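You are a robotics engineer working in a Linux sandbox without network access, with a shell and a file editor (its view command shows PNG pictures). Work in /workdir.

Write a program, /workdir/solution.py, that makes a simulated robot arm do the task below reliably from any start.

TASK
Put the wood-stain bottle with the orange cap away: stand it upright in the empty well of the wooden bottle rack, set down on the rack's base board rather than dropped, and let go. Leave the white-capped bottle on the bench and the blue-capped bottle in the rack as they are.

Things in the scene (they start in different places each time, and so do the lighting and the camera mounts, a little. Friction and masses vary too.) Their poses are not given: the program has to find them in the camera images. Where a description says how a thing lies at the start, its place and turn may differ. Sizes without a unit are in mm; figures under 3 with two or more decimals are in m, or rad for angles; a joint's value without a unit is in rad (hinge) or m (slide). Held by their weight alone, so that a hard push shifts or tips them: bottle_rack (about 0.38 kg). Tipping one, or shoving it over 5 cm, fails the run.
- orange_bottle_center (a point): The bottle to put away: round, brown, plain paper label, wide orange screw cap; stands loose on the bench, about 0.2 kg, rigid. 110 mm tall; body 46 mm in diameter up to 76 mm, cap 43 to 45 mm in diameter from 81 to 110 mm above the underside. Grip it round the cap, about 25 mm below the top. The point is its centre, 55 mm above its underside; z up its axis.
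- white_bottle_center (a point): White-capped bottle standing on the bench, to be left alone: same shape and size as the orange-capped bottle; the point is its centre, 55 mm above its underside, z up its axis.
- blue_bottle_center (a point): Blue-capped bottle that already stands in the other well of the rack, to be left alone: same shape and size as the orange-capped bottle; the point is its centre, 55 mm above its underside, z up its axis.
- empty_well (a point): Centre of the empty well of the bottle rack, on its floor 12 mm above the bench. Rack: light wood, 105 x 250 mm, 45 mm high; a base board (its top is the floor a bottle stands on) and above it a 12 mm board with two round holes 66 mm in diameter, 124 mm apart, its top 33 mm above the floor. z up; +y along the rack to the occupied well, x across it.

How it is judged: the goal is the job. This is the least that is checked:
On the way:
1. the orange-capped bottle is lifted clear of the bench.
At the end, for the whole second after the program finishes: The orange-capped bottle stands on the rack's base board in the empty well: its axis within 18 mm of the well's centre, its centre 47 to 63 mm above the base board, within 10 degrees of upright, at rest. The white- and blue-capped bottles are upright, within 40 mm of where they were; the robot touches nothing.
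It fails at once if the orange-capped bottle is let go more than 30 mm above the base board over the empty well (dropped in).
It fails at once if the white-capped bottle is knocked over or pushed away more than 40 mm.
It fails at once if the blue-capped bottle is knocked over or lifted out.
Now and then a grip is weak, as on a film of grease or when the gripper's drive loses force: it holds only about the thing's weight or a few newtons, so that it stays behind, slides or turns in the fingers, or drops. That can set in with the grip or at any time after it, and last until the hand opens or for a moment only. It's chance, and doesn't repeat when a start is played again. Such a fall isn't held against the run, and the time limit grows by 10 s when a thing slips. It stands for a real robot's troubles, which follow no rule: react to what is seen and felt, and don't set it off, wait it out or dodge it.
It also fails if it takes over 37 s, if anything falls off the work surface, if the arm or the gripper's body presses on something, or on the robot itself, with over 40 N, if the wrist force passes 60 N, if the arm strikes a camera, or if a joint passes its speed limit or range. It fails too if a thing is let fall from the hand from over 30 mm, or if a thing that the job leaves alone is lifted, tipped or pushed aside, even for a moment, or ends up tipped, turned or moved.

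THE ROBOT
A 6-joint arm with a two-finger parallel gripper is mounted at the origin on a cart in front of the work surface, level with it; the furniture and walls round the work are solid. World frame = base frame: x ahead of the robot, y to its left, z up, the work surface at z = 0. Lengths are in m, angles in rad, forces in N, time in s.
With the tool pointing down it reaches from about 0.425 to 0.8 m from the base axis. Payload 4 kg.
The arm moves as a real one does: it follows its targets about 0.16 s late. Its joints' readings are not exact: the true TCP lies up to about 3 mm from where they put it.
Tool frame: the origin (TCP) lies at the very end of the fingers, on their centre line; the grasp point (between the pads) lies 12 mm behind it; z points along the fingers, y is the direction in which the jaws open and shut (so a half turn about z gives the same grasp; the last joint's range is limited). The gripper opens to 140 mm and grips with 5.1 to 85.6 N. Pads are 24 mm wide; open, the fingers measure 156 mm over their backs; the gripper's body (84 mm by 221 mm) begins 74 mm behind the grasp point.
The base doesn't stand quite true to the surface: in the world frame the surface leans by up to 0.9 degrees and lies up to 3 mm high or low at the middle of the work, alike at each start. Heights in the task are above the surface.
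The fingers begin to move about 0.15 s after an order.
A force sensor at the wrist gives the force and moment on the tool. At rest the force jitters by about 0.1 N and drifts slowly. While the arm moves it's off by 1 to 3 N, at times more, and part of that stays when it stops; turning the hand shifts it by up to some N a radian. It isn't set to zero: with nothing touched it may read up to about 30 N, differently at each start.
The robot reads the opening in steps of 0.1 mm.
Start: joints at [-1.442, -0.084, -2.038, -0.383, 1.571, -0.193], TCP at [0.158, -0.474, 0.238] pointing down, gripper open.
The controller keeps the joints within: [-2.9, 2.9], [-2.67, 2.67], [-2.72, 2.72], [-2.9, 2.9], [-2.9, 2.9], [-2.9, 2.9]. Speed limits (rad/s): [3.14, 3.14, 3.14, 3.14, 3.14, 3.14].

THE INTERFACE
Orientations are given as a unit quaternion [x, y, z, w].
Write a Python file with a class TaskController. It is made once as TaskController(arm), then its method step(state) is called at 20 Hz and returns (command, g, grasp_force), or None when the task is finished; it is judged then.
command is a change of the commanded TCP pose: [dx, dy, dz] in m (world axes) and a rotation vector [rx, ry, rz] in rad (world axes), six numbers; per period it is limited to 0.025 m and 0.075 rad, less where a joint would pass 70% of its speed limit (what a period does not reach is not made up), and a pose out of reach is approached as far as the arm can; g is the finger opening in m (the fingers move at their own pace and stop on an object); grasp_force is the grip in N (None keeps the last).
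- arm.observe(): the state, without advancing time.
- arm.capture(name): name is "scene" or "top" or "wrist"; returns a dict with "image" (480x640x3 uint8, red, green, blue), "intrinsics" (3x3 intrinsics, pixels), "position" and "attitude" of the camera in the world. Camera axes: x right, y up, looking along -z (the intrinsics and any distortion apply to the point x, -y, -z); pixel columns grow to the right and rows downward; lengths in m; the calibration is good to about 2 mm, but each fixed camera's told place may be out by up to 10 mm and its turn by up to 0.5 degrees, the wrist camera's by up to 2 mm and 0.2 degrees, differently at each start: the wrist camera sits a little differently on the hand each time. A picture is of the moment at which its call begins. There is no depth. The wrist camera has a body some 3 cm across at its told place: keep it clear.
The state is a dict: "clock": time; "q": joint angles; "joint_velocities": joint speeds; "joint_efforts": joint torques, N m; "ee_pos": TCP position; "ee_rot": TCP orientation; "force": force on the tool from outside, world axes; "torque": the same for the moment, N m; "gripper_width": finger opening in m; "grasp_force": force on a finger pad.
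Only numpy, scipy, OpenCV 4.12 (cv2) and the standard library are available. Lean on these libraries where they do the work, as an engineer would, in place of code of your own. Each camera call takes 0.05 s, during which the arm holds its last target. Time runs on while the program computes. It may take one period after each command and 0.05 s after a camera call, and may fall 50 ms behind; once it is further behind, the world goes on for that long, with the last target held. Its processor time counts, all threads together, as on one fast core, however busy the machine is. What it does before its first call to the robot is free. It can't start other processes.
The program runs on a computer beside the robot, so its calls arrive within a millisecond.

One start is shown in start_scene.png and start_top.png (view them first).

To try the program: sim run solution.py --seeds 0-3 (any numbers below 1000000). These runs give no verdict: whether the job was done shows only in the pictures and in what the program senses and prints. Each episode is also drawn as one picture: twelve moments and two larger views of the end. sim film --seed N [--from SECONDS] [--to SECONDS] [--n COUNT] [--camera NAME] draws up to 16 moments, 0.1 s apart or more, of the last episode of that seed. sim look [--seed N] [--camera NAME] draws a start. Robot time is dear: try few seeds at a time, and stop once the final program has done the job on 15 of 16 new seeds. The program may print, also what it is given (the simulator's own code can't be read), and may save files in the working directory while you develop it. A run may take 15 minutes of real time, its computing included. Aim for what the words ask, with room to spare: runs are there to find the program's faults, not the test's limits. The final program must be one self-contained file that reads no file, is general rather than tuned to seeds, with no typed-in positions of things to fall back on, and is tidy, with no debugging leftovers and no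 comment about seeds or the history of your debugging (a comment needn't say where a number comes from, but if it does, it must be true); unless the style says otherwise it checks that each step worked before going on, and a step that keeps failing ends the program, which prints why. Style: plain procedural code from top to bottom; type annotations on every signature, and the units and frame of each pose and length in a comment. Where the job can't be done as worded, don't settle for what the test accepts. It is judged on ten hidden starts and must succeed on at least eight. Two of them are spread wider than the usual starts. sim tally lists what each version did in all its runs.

View /workdir/start_scene.png

View /workdir/start_top.png

```bash
cd /workdir; ls -la; sim --help; sim run --help; sim look --help; sim film --help; nproc; python3 -c "import cv2,scipy,sys;print(cv2.__version__,scipy.__version__,sys.version)"
```

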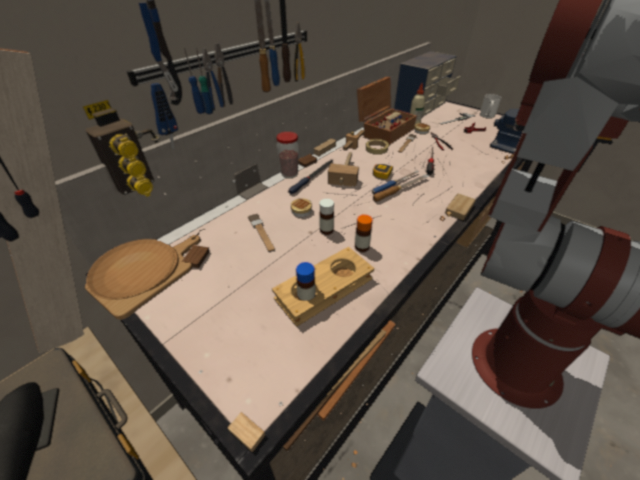

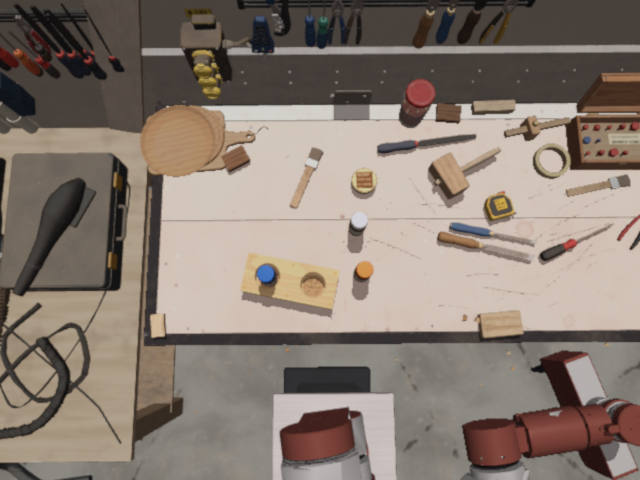

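```text
total 728
drwxr-xr-x  3 agent agent   4096 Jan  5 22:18 .
drwxr-xr-x 23 root  root    4096 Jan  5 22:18 ..
drwxr-xr-x  2 agent agent   4096 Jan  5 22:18 pics
-rw-r--r--  1 agent agent 374087 Jan  1  1970 start_scene.png
-rw-r--r--  1 agent agent 355104 Jan  1  1970 start_top.png
usage: sim [-h] {run,look,film,tally} ...

positional arguments:
  {run,look,film,tally}

options:
  -h, --help            show this help message and exit
usage: sim run [-h] [--seeds SEEDS] [--film] program

positional arguments:
  program

options:
  -h, --help     show this help message and exit
  --seeds SEEDS
  --film
usage: sim look [-h] [--seed SEED] [--camera CAMERA]

options:
  -h, --help       show this help message and exit
  --seed SEED
  --camera CAMERA
usage: sim film [-h] [--seed SEED] [--from START] [--to STOP] [--n N]
                [--camera CAMERA]

options:
  -h, --help       show this help message and exit
  --seed SEED
  --from START
  --to STOP
  --n N
  --camera CAMERA
4
4.12.0 1.16.1 3.13.15 (main, Aug  5 2026, 12:25:43) [GCC 15.3.0]
```

```bash
cd /workdir; for s in 1 2 3 4 5 6 7 8; do sim look --seed $s --camera top; done; sim look --seed 1 --camera wrist; ls pics; sim tally
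```

```text
picture: /workdir/pics/look_1.png
picture: /workdir/pics/look_2.png
picture: /workdir/pics/look_3.png
picture: /workdir/pics/look_4.png
picture: /workdir/pics/look_5.png
picture: /workdir/pics/look_6.png
picture: /workdir/pics/look_7.png
picture: /workdir/pics/look_8.png
picture: /workdir/pics/look_9.png
look_1.png
look_2.png
look_3.png
look_4.png
look_5.png
look_6.png
look_7.png
look_8.png
look_9.png
no runs yet
```

```bash
cd /workdir; python3 -c "
import cv2,numpy as np
I=[cv2.imread(f'pics/look_{i}.png') for i in range(1,10)]
print(I[0].shape)
cv2.imwrite('m.png',np.vstack([np.hstack(I[i:i+3]) for i in (0,3,6)]))"
```

View /workdir/m.png

```text
(480, 640, 3)
```

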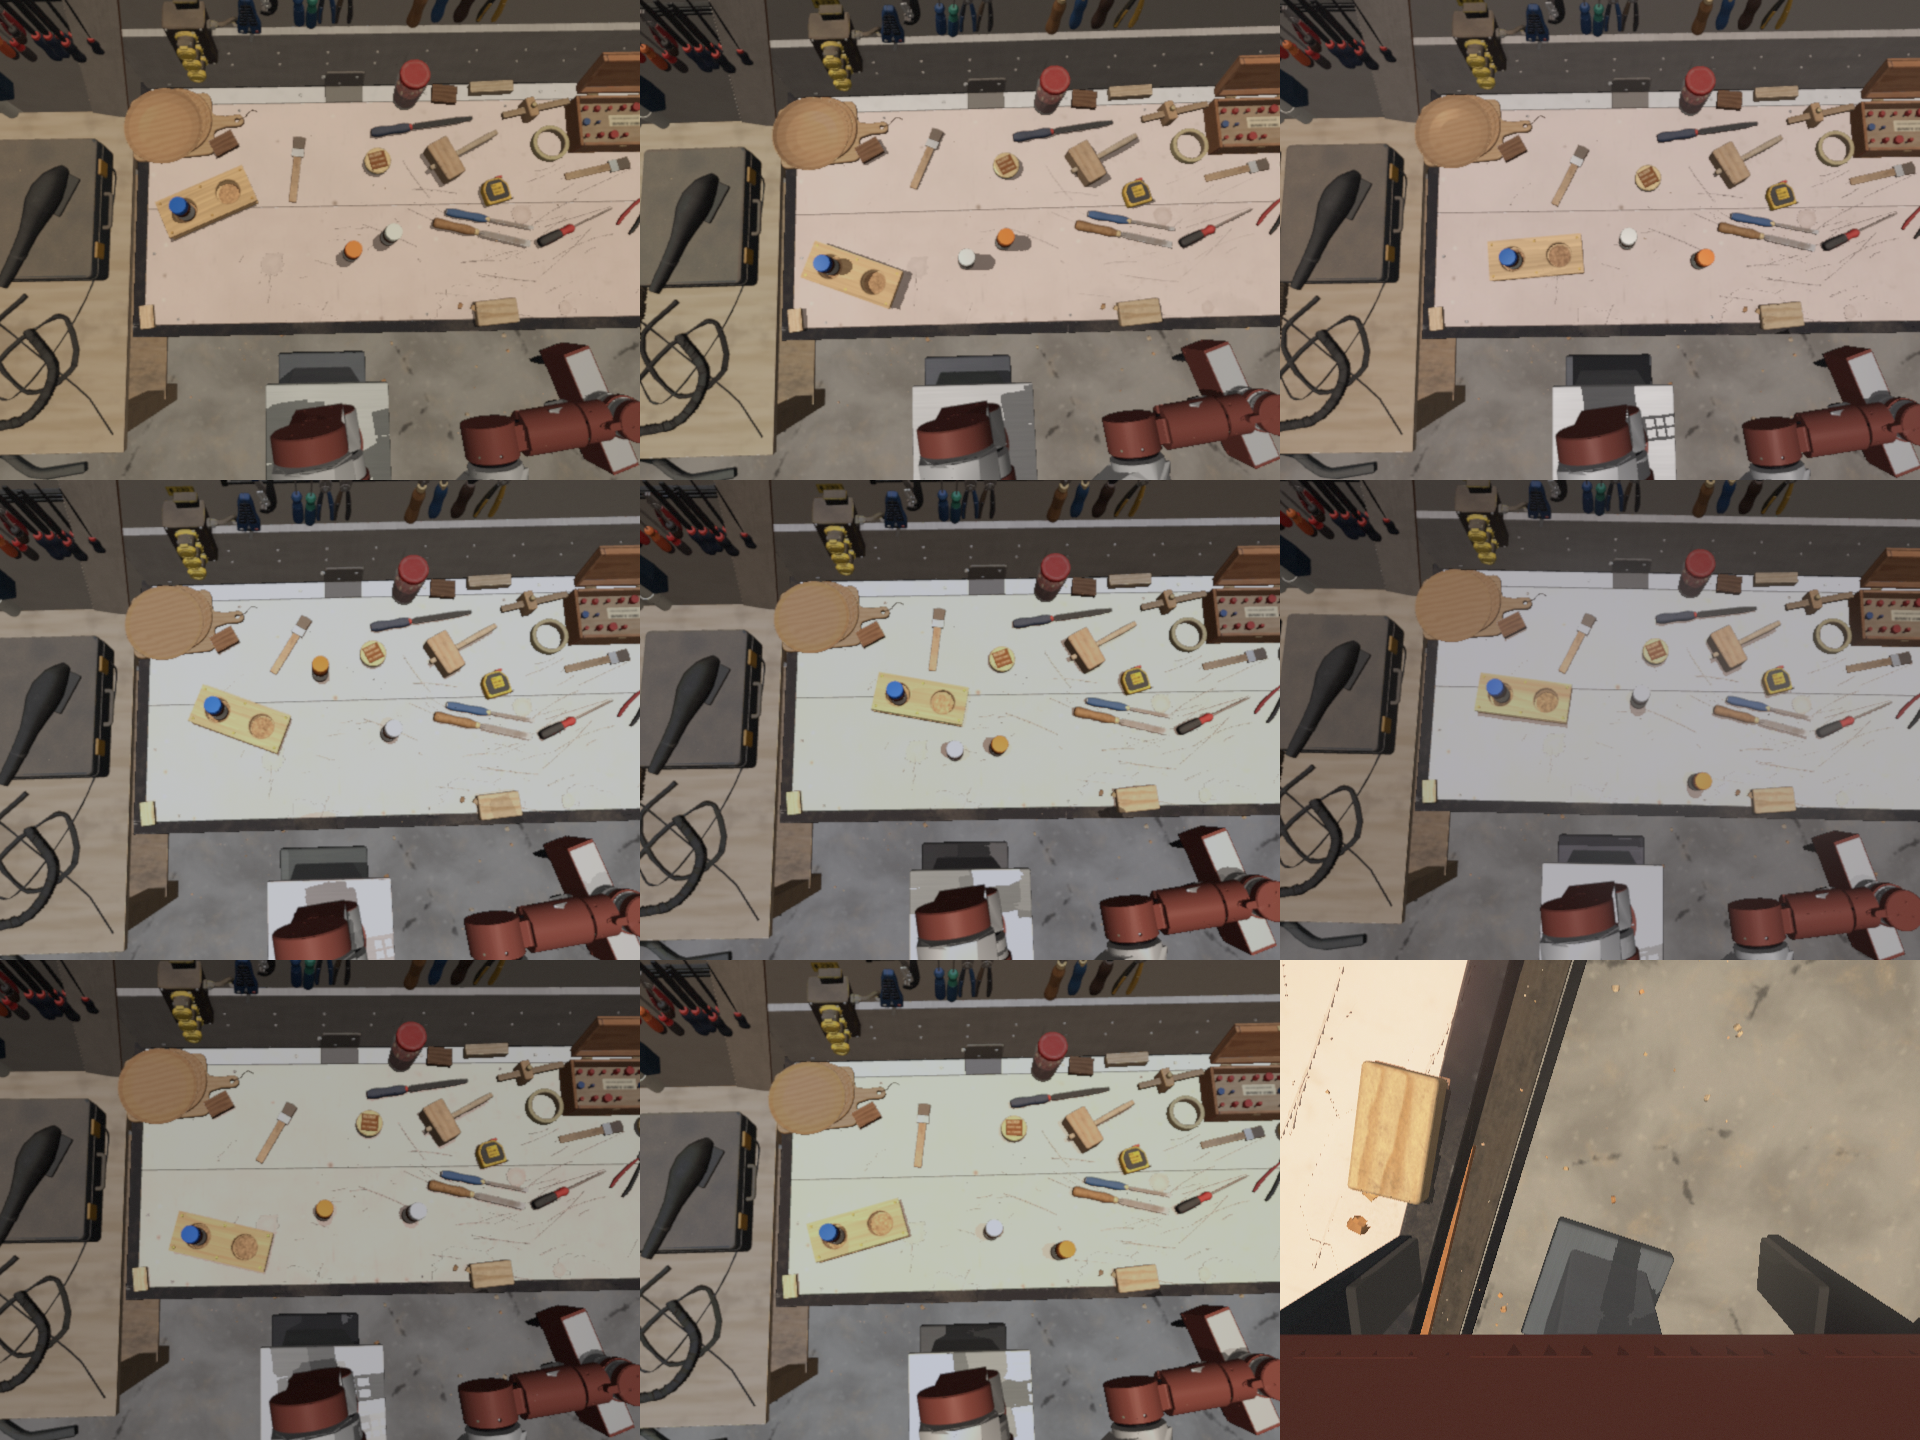

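```bash
cd /workdir; mkdir -p data; cat > probe.py <<'E'
import numpy as np, pickle, time
class TaskController:
    def __init__(s, arm): s.arm=arm
    def step(s, st):
        np.set_printoptions(precision=4,suppress=True)
        print(st)
        d={n:s.arm.capture(n) for n in ("top","scene","wrist")}
        for n in d: print(n,{k:v for k,v in d[n].items() if k!='image'})
        d['st']=st
        pickle.dump(d,open(f'data/probe_{time.time_ns()}.pkl','wb'))
        return None
E
sim run probe.py --seeds 1-1; sim run probe.py --seeds 6; ls data pics
```

```text
seed 1: ran (1.45 s)
  peaks (forces smoothed over 0.04 s; joint_speed as a share of its limit): {'wrist_N': 0.09, 'joint_speed': 0.0}
  printed:
    {'clock': 0.0, 'q': array([-1.4426, -0.0791, -2.038 , -0.3786,  1.5708, -0.1925]), 'joint_velocities': array([-0.0008,  0.0002,  0.0001, -0.0005,  0.0001,  0.001 ]), 'joint_efforts': array([  0.3639, -24.0256,  27.5944,  -6.0691,   0.0187,   0.0082]), 'ee_pos': array([ 0.1574, -0.473 ,  0.2351]), 'ee_rot': array([ 0.8109, -0.5851, -0.0033, -0.0035]), 'force': array([ 1.4046, -8.8927, -4.0418]), 'torque': array([ 0.027 , -0.0005,  0.0201]), 'grasp_force': 0.0, 'gripper_width': 0.14042000000000002}
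    top {'intrinsics': array([[510.6446,   0.    , 316.1108],
           [  0.    , 510.6446, 237.8246],
           [  0.    ,   0.    ,   1.    ]]), 'position': array([0.3482, 0.0501, 1.367 ]), 'attitude': array([-0.0416,  0.05  ,  0.712 , -0.6991])}
    scene {'intrinsics': array([[332.9516,   0.    , 317.9735],
           [  0.    , 332.9516, 236.28  ],
           [  0.    ,   0.    ,   1.    ]]), 'position': array([0.1205, 0.531 , 0.6652]), 'attitude': array([-0.1445,  0.3768,  0.8511, -0.3357])}
    wrist {'intrinsics': array([[459.7122,   0.    , 314.5582],
           [  0.    , 459.7122, 240.9571],
           [  0.    ,   0.    ,   1.    ]]), 'position': array([ 0.1787, -0.5385,  0.4147]), 'attitude': array([ 0.0177, -0.1173,  0.9802, -0.1587])}
1 run
seed 6: ran (1.45 s)
  peaks (forces smoothed over 0.04 s; joint_speed as a share of its limit): {'wrist_N': 0.09, 'joint_speed': 0.0}
  printed:
    {'clock': 0.0, 'q': array([-1.4426, -0.0791, -2.038 , -0.3786,  1.5708, -0.1925]), 'joint_velocities': array([-0.001 ,  0.0007,  0.0008, -0.0008, -0.001 ,  0.0006]), 'joint_efforts': array([  0.3579, -24.0408,  27.5893,  -6.059 ,   0.0182,   0.004 ]), 'ee_pos': array([ 0.1574, -0.473 ,  0.2351]), 'ee_rot': array([ 0.8109, -0.5851, -0.0033, -0.0035]), 'force': array([-4.9013, 12.4404,  1.3881]), 'torque': array([ 0.3818,  0.1853, -0.3581]), 'grasp_force': 0.0, 'gripper_width': 0.14042000000000002}
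    top {'intrinsics': array([[510.6446,   0.    , 316.1108],
           [  0.    , 510.6446, 237.8246],
           [  0.    ,   0.    ,   1.    ]]), 'position': array([0.3332, 0.0297, 1.3971]), 'attitude': array([ 0.0493, -0.0548, -0.696 ,  0.7143])}
    scene {'intrinsics': array([[332.9516,   0.    , 317.9735],
           [  0.    , 332.9516, 236.28  ],
           [  0.    ,   0.    ,   1.    ]]), 'position': array([0.1216, 0.5429, 0.691 ]), 'attitude': array([-0.1436,  0.3802,  0.8572, -0.3162])}
    wrist {'intrinsics': array([[459.7122,   0.    , 314.5582],
           [  0.    , 459.7122, 240.9571],
           [  0.    ,   0.    ,   1.    ]]), 'position': array([ 0.1787, -0.5385,  0.4147]), 'attitude': array([ 0.0177, -0.1173,  0.9802, -0.1587])}
1 run
data:
probe_1799187673776604699.pkl
probe_1799187676947065387.pkl

pics:
look_1.png
look_2.png
look_3.png
look_4.png
look_5.png
look_6.png
look_7.png
look_8.png
look_9.png
```

```bash
cd /workdir; cat > a.py <<'E'
import pickle,glob,numpy as np,cv2
from scipy.spatial.transform import Rotation as R
np.set_printoptions(precision=4,suppress=True)
ims=[]
for f in sorted(glob.glob('data/probe*')):
    d=pickle.load(open(f,'rb'));st=d['st'];T=R.from_quat(st['ee_rot']);w=d['wrist']
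    print(T.as_matrix(),T.inv().apply(w['position']-st['ee_pos']),'\n',(T.inv()*R.from_quat(w['attitude'])).as_matrix())
    ims.append(np.hstack([d[n]['image'] for n in ('top','scene','wrist')]))
cv2.imwrite('m.png',np.vstack(ims)[...,::-1])
E
python3 a.py; for s in 9 10 11 12 13 14 15 16 17 18 19 20 21 22 23 24; do sim look --seed $s --camera top; done >/dev/null;  python3 -c "
import cv2,numpy as np
I=[cv2.imread(f'pics/look_{i}.png')[60:360,100:560] for i in range(10,26)]
cv2.imwrite('m2.png',np.vstack([np.hstack(I[i:i+4]) for i in (0,4,8,12)]))"
```

View /workdir/m.png

View /workdir/m2.png

```text
[[ 0.3152 -0.949  -0.0012]
 [-0.949  -0.3152  0.0094]
 [-0.0093 -0.0018 -1.    ]] [ 0.0673  0.0001 -0.1803] 
 [[ 0.0001  0.974   0.2264]
 [ 1.     -0.0002  0.0006]
 [ 0.0007  0.2264 -0.974 ]]
[[ 0.3152 -0.949  -0.0012]
 [-0.949  -0.3152  0.0094]
 [-0.0093 -0.0018 -1.    ]] [ 0.0673  0.0001 -0.1803] 
 [[ 0.0001  0.974   0.2264]
 [ 1.     -0.0002  0.0006]
 [ 0.0007  0.2264 -0.974 ]]
```

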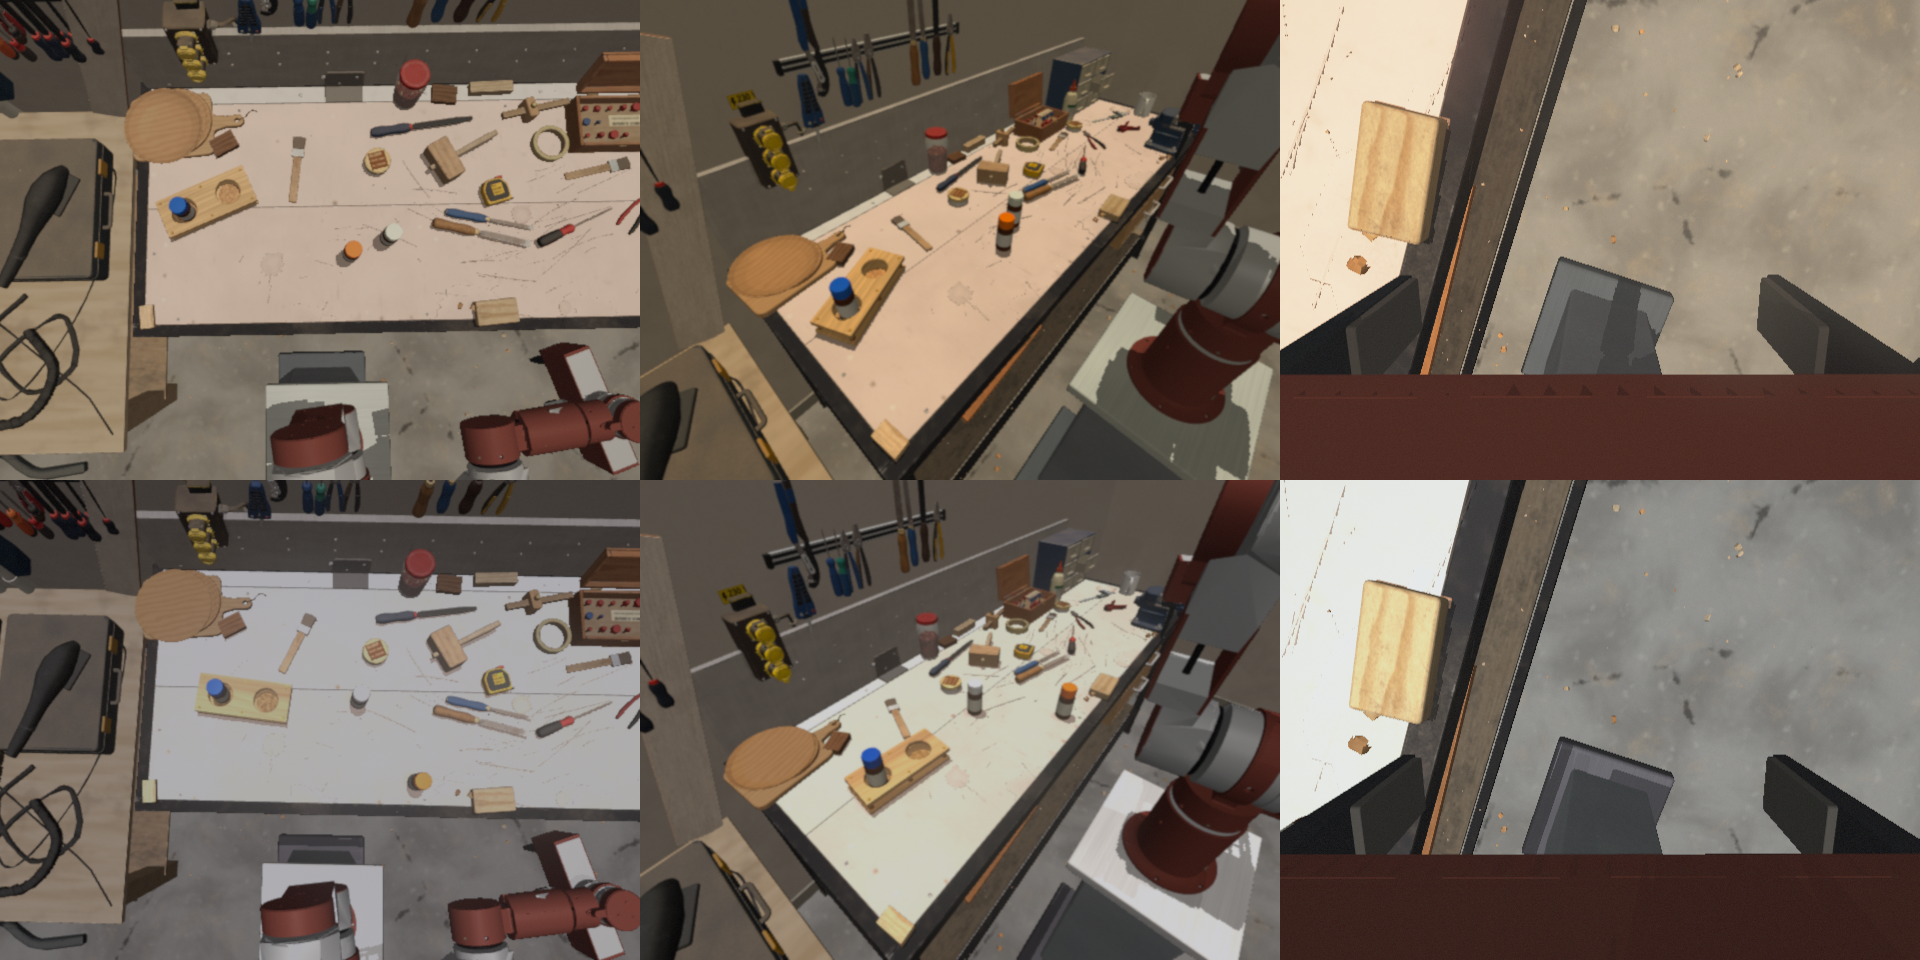

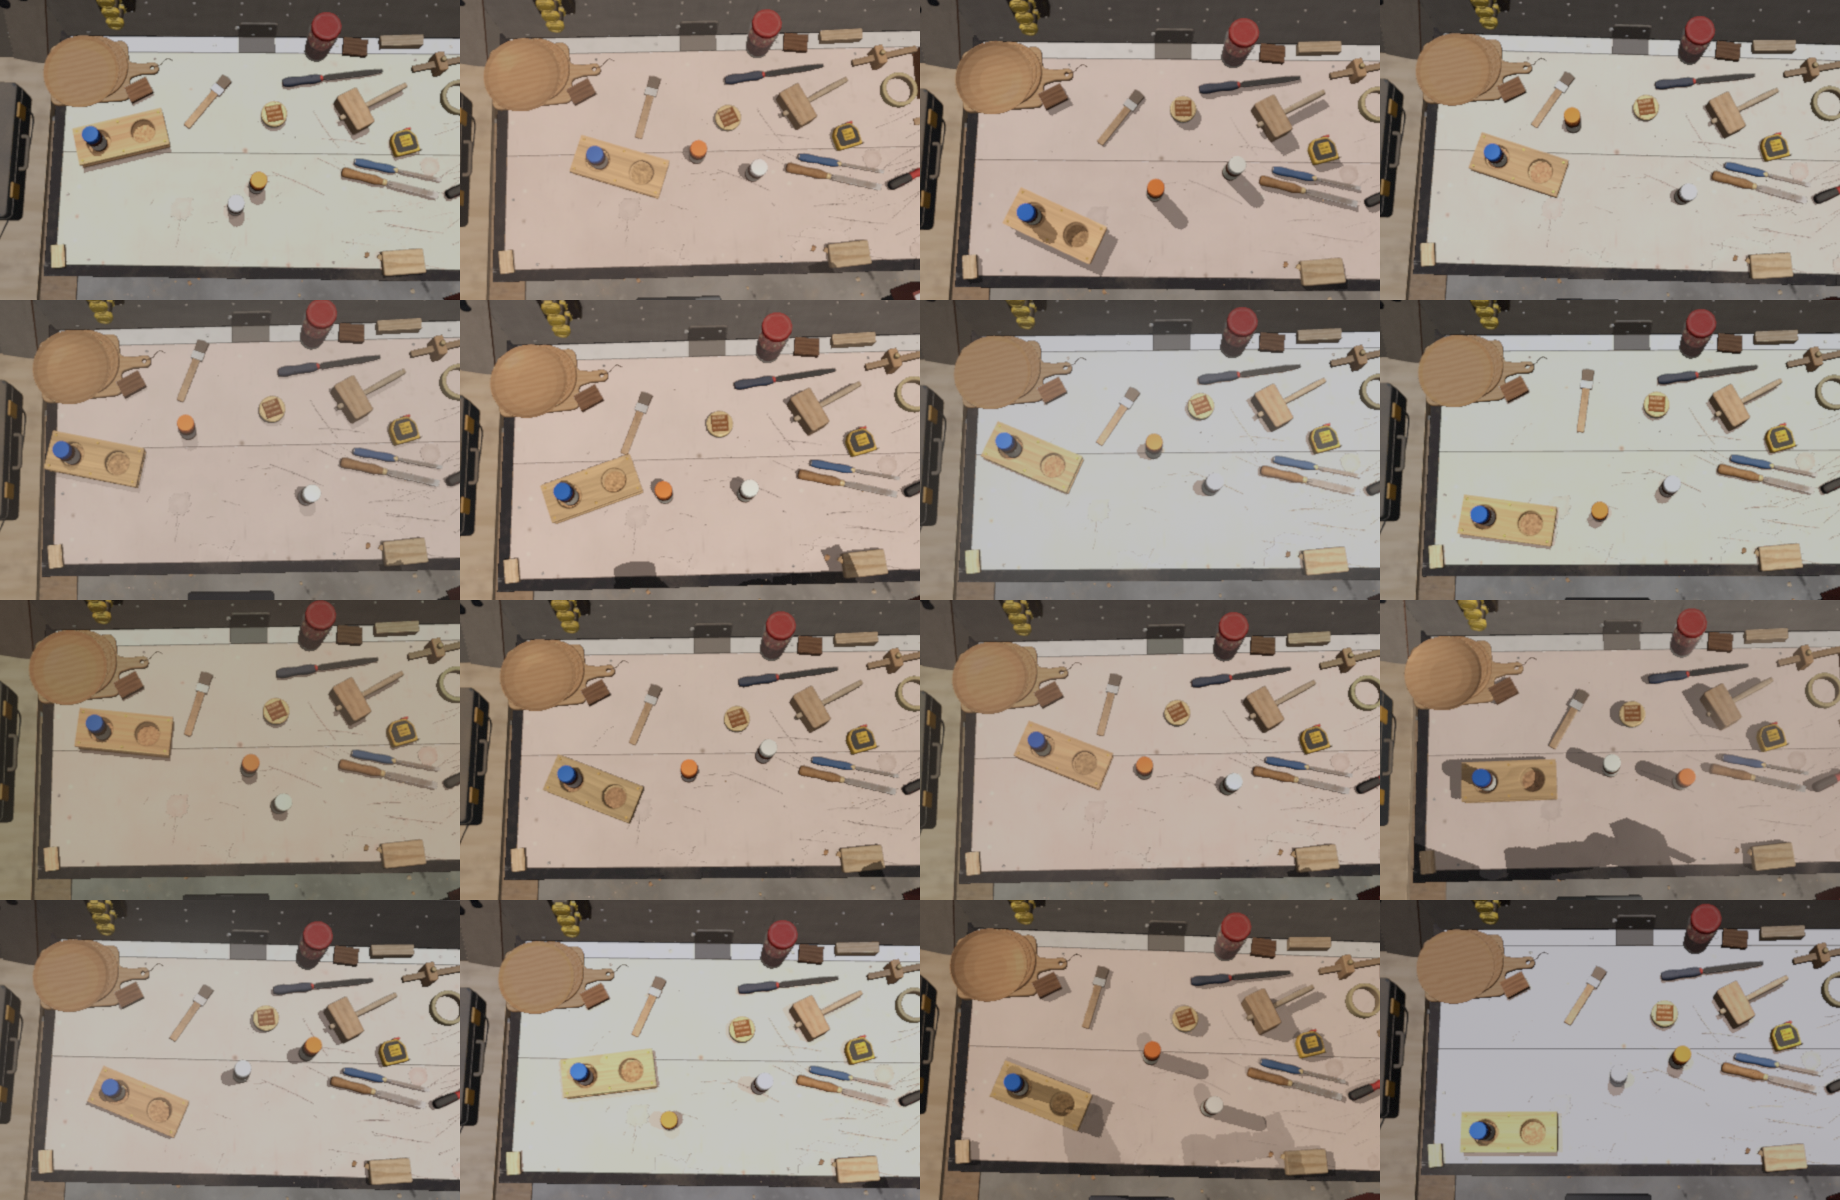

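```bash
cd /workdir; mkdir -p looks; for i in 1 2 3 4 5 6 7 8; do cp pics/look_$i.png looks/top_$i.png; done; for i in $(seq 9 24); do cp pics/look_$((i+1)).png looks/top_$i.png; done
for s in $(seq 1 24); do f=$(sim look --seed $s --camera scene | cut -d' ' -f2); cp $f looks/scene_$s.png; done
cat > a.py <<'E'
import cv2,numpy as np
T=[]
for i in (1,6,9,15,17,20,23,24):
    a=cv2.imread(f'looks/top_{i}.png')[110:350,120:520];b=cv2.imread(f'looks/scene_{i}.png')[130:370,120:520]
    s=lambda x:cv2.applyColorMap(cv2.cvtColor(x,cv2.COLOR_BGR2HSV)[...,1],cv2.COLORMAP_JET)
    T.append(np.hstack([a,s(a),b,s(b)]))
cv2.imwrite('m.png',np.vstack(T))
for i in range(1,25):
    h=cv2.cvtColor(cv2.imread(f'looks/scene_{i}.png'),cv2.COLOR_BGR2HSV)
    m=cv2.inRange(h,(5,195,80),(24,255,255));n,l,s,c=cv2.connectedComponentsWithStats(m)
    print(i,[(c[k].round().tolist(),int(s[k,4]),np.median(h[l==k],0).tolist()) for k in range(1,n) if s[k,4]>25 and c[k][0]>170])
E
python3 a.py
```

View /workdir/m.png

```text
1 [([313.0, 55.0], 67, [19.0, 216.0, 88.0]), ([392.0, 165.0], 26, [21.0, 224.0, 163.0]), ([392.0, 172.0], 100, [21.0, 230.0, 107.5]), ([366.0, 221.0], 219, [13.0, 247.0, 152.0])]
2 [([298.0, 55.0], 78, [20.0, 220.0, 104.0]), ([379.0, 173.0], 92, [21.0, 232.0, 148.5]), ([345.0, 213.0], 197, [13.0, 248.0, 175.0])]
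3 [([387.0, 173.0], 75, [22.0, 226.0, 94.0]), ([396.0, 197.0], 184, [13.0, 243.0, 156.0])]
4 [([284.0, 200.0], 70, [14.0, 205.0, 195.0])]
5 [([391.0, 180.0], 66, [21.0, 228.0, 109.0]), ([372.0, 229.0], 175, [15.0, 245.0, 175.0])]
6 [([300.0, 60.0], 43, [19.0, 205.0, 88.0]), ([429.0, 207.0], 67, [15.0, 201.0, 206.0])]
7 [([339.0, 238.0], 93, [15.0, 205.0, 223.0])]
8 [([315.0, 68.0], 32, [18.0, 202.0, 91.0]), ([422.0, 213.0], 73, [16.0, 205.0, 210.0])]
9 [([370.0, 180.0], 79, [21.0, 225.0, 101.0]), ([333.0, 224.0], 184, [14.0, 242.0, 142.0])]
10 [([314.0, 59.0], 42, [19.0, 202.0, 97.0]), ([322.0, 204.0], 82, [11.0, 206.0, 223.0])]
11 [([312.0, 55.0], 69, [20.0, 221.0, 94.0]), ([388.0, 172.0], 90, [21.0, 233.0, 128.5]), ([334.0, 223.0], 199, [13.0, 248.0, 153.0])]
12 [([372.0, 169.0], 34, [21.0, 215.5, 110.0])]
13 [([376.0, 173.0], 83, [22.0, 226.0, 90.0]), ([256.0, 227.0], 213, [13.0, 246.0, 172.0])]
14 [([321.0, 244.0], 67, [11.0, 196.0, 198.0])]
15 [([385.0, 179.0], 78, [21.0, 229.5, 98.5]), ([304.0, 213.0], 181, [15.0, 246.0, 165.0])]
16 [([381.0, 173.0], 83, [21.0, 231.0, 94.0]), ([340.0, 250.0], 220, [15.0, 248.0, 193.0])]
17 [([309.0, 51.0], 71, [19.0, 220.0, 95.0]), ([391.0, 162.0], 27, [20.0, 225.0, 173.0]), ([391.0, 170.0], 105, [20.0, 229.0, 119.0]), ([337.0, 212.0], 196, [12.0, 246.0, 161.5])]
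18 [([304.0, 62.0], 44, [19.0, 205.0, 86.5]), ([320.0, 225.0], 106, [12.0, 216.0, 234.0])]
19 [([388.0, 166.0], 26, [22.0, 225.0, 141.5]), ([388.0, 174.0], 89, [21.0, 230.0, 96.0]), ([317.0, 223.0], 192, [13.0, 249.0, 164.0])]
20 [([391.0, 174.0], 86, [22.0, 221.0, 96.0]), ([381.0, 193.0], 171, [14.0, 237.0, 126.0])]
21 [([391.0, 171.0], 77, [21.0, 227.0, 93.0]), ([355.0, 174.0], 157, [14.0, 241.0, 147.0])]
22 []
23 [([307.0, 46.0], 79, [19.0, 217.0, 120.0]), ([385.0, 168.0], 82, [20.0, 215.0, 177.5]), ([314.0, 205.0], 175, [11.0, 216.0, 192.0])]
24 [([385.0, 181.0], 75, [22.0, 231.0, 98.0]), ([354.0, 199.0], 161, [17.0, 242.0, 149.0])]
```

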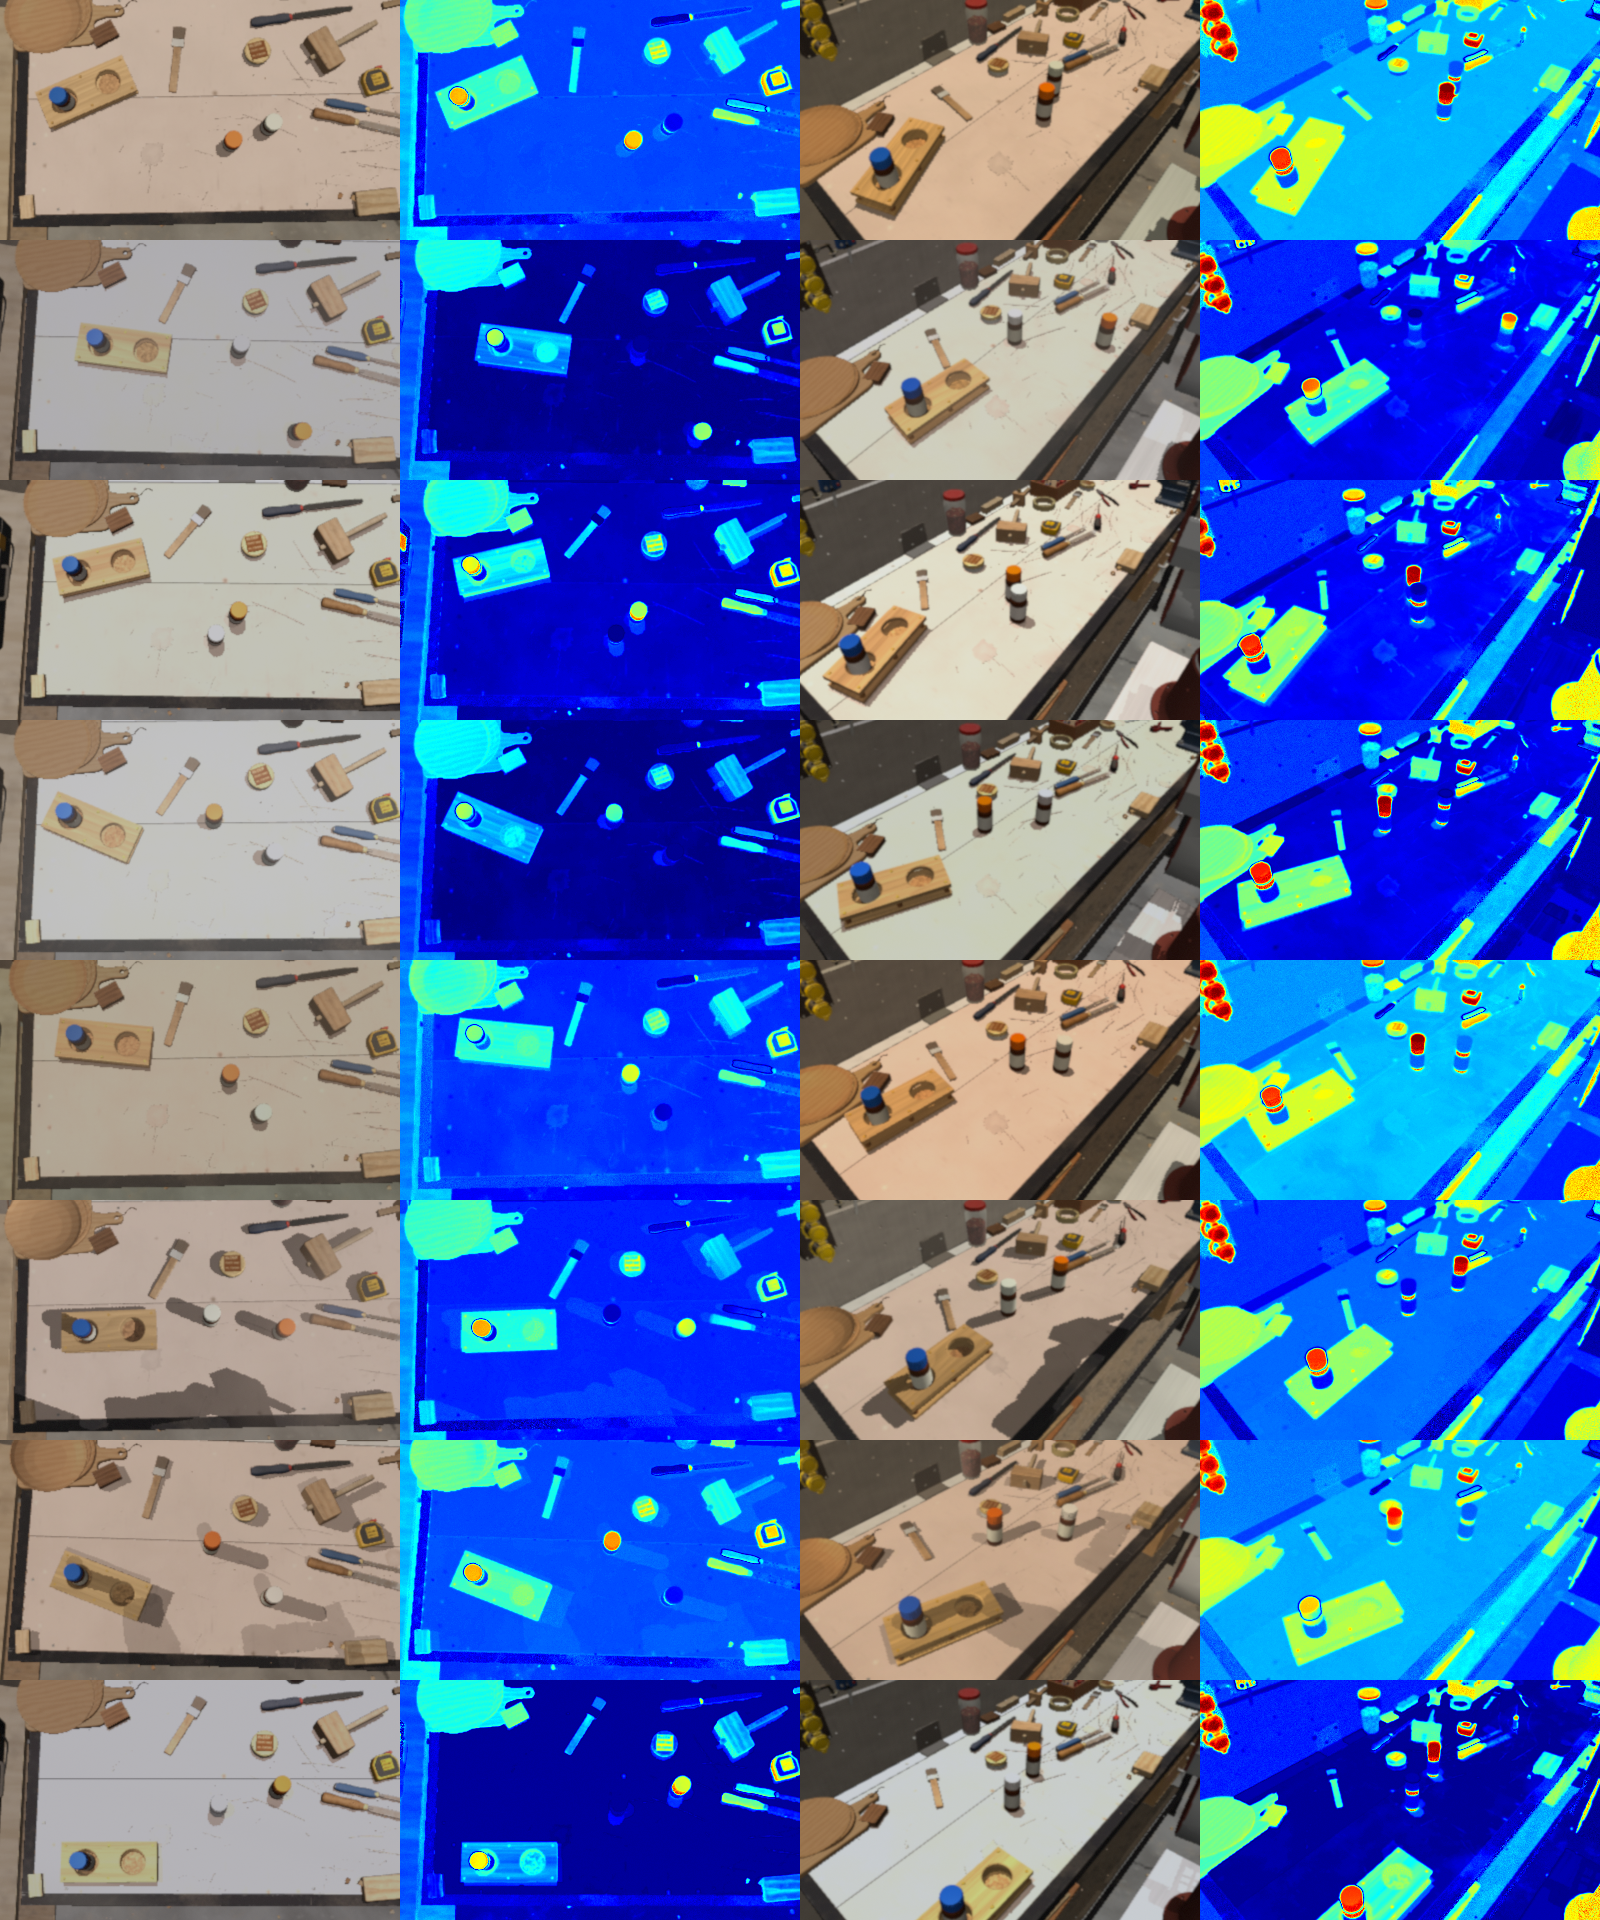

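```bash
cd /workdir; for s in $(seq 25 48); do for c in top scene; do f=$(sim look --seed $s --camera $c | cut -d' ' -f2); cp $f looks/${c}_$s.png; done; done
cat > calib.py <<'E'
import pickle,glob,numpy as np,cv2
from scipy.spatial.transform import Rotation as R
from scipy.optimize import least_squares
refs=[pickle.load(open(f,'rb')) for f in sorted(glob.glob('data/probe*'))]
sift=cv2.SIFT_create(contrastThreshold=0.02);F=np.diag([1,-1,-1.])
def feat(im): return sift.detectAndCompute(cv2.cvtColor(im,cv2.COLOR_RGB2GRAY),None)
out={}
for s in range(1,49):
  out[s]={}
  for n in('top','scene'):
    im=cv2.imread(f'looks/{n}_{s}.png')[...,::-1].copy();k,d=feat(im);P=[];U=[]
    for r in refs:
        c=r[n];k0,d0=feat(c['image']);M=R.from_quat(c['attitude']).as_matrix()@F@np.linalg.inv(c['intrinsics'])
        for a,b in cv2.BFMatcher().knnMatch(d0,d,2):
            if a.distance<.75*b.distance:
                ray=M@[*k0[a.queryIdx].pt,1];p=c['position']+ray*(0.015-c['position'][2])/ray[2]
                if .3<p[0]<1.05 and -1<p[1]<.6:P.append(p);U.append(k[a.trainIdx].pt)
    P=np.array(P);U=np.array(U)
    def res(x):
        q=(P-c['position']-x[:3])@(R.from_rotvec(x[3:])*R.from_quat(c['attitude'])).as_matrix()@F@c['intrinsics'].T
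        return np.r_[(q[:,:2]/q[:,2:]-U).ravel(),x[:3]*20]
    x=least_squares(res,np.zeros(6),loss='soft_l1').x;x=least_squares(res,x,loss='cauchy').x
    out[s][n]=dict(image=im,intrinsics=c['intrinsics'],position=c['position']+x[:3],attitude=(R.from_rotvec(x[3:])*R.from_quat(c['attitude'])).as_quat())
    if np.median(abs(res(x)))>1 or len(P)<15: print(s,n,len(P),np.median(abs(res(x))))
pickle.dump(out,open('data/looks.pkl','wb'))
E
python3 calib.py
cat > a.py <<'E'
import pickle,numpy as np,cv2
from scipy.spatial.transform import Rotation as R
L=pickle.load(open('data/looks.pkl','rb'))
def proj(c,P):
    q=(P-c['position'])@R.from_quat(c['attitude']).as_matrix()@np.diag([1,-1,-1.])@c['intrinsics'].T;return (q[...,:2]/q[...,2:]).astype('f4')
X,Y=np.meshgrid(np.arange(.9,.33,-.003),np.arange(.55,-.4,-.003),indexing='ij')
T=[]
for s in range(25,49):
    c=L[s]['top'];im=cv2.remap(c['image'],proj(c,np.dstack([X,Y,X*0+.11])),None,1)
    b=im/np.median(im.reshape(-1,3),0);w=(b[...,0]-b[...,2])/(b.max(2)+1e-3)
    T.append(np.hstack([im[...,::-1],cv2.applyColorMap(np.clip(128+w*600,0,255).astype('u1'),cv2.COLORMAP_JET)]))
cv2.imwrite('m.png',np.vstack([np.hstack(T[i:i+3]) for i in range(0,24,3)]))
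E
python3 a.py
```

View /workdir/m.png

```text
2 top 466 3.020121883612262
3 top 556 2.8663178765801263
4 top 580 2.0031152967430614
5 top 530 2.774316969162527
5 scene 452 1.1361320940039263
7 top 591 2.4458544453378863
7 scene 405 1.0735293807991866
8 top 544 2.7736332405001463
8 scene 453 1.0675759113550214
9 top 614 1.9270043900070277
9 scene 456 1.0579046733565463
10 top 519 2.115721576876126
11 top 430 2.8733836119438365
11 scene 281 1.1333478791747496
12 top 573 3.00441669883719
13 top 560 2.6045775784455714
14 top 479 2.777023651951666
15 top 573 2.3152361649241584
15 scene 403 1.0178606366371241
16 top 617 2.687665794123717
17 top 596 2.3277621201480088
18 top 509 3.0480628808347774
19 top 545 2.523580253586232
20 top 283 3.415017978735648
20 scene 238 1.26964703986161
21 top 558 1.6888673877357405
22 top 545 2.018117806206007
22 scene 438 1.0450666152460144
23 top 337 3.0978594759941416
23 scene 241 1.332653418077598
24 top 510 1.736549813150333
24 scene 431 1.244373462636176
25 top 442 2.7104139867828962
26 top 536 3.2625247386764897
26 scene 435 1.0663664106324404
27 top 619 1.7562142804206786
28 top 591 1.9863114172437406
29 top 569 2.6860131153524947
29 scene 464 1.1508553583913113
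30 top 519 1.9733048129799613
31 top 575 1.8524593813310446
32 top 541 2.3096509649470107
33 top 528 2.8531319382776843
33 scene 402 1.104717345761003
34 top 584 2.1681017659195163
35 top 528 2.5955590318596933
35 scene 401 1.0536041041710291
36 top 596 3.135047501649069
36 scene 451 1.1607518448523706
37 top 599 2.2709571988569195
37 scene 421 1.0199297133246432
38 top 537 2.060114340213829
38 scene 466 1.1225672448718456
39 top 565 2.519357121743411
39 scene 405 1.041174681253466
40 top 531 2.6538496786806576
41 top 506 2.6770876407823323
42 top 584 1.7490614632208974
43 top 564 2.8075070724509317
44 top 504 2.412424295389016
45 top 436 2.2526057808668156
45 scene 257 1.0946416435018023
46 top 532 2.350567688350452
46 scene 395 1.1290880224740647
47 top 589 2.8695026803519994
48 top 595 2.5568193350163426
```

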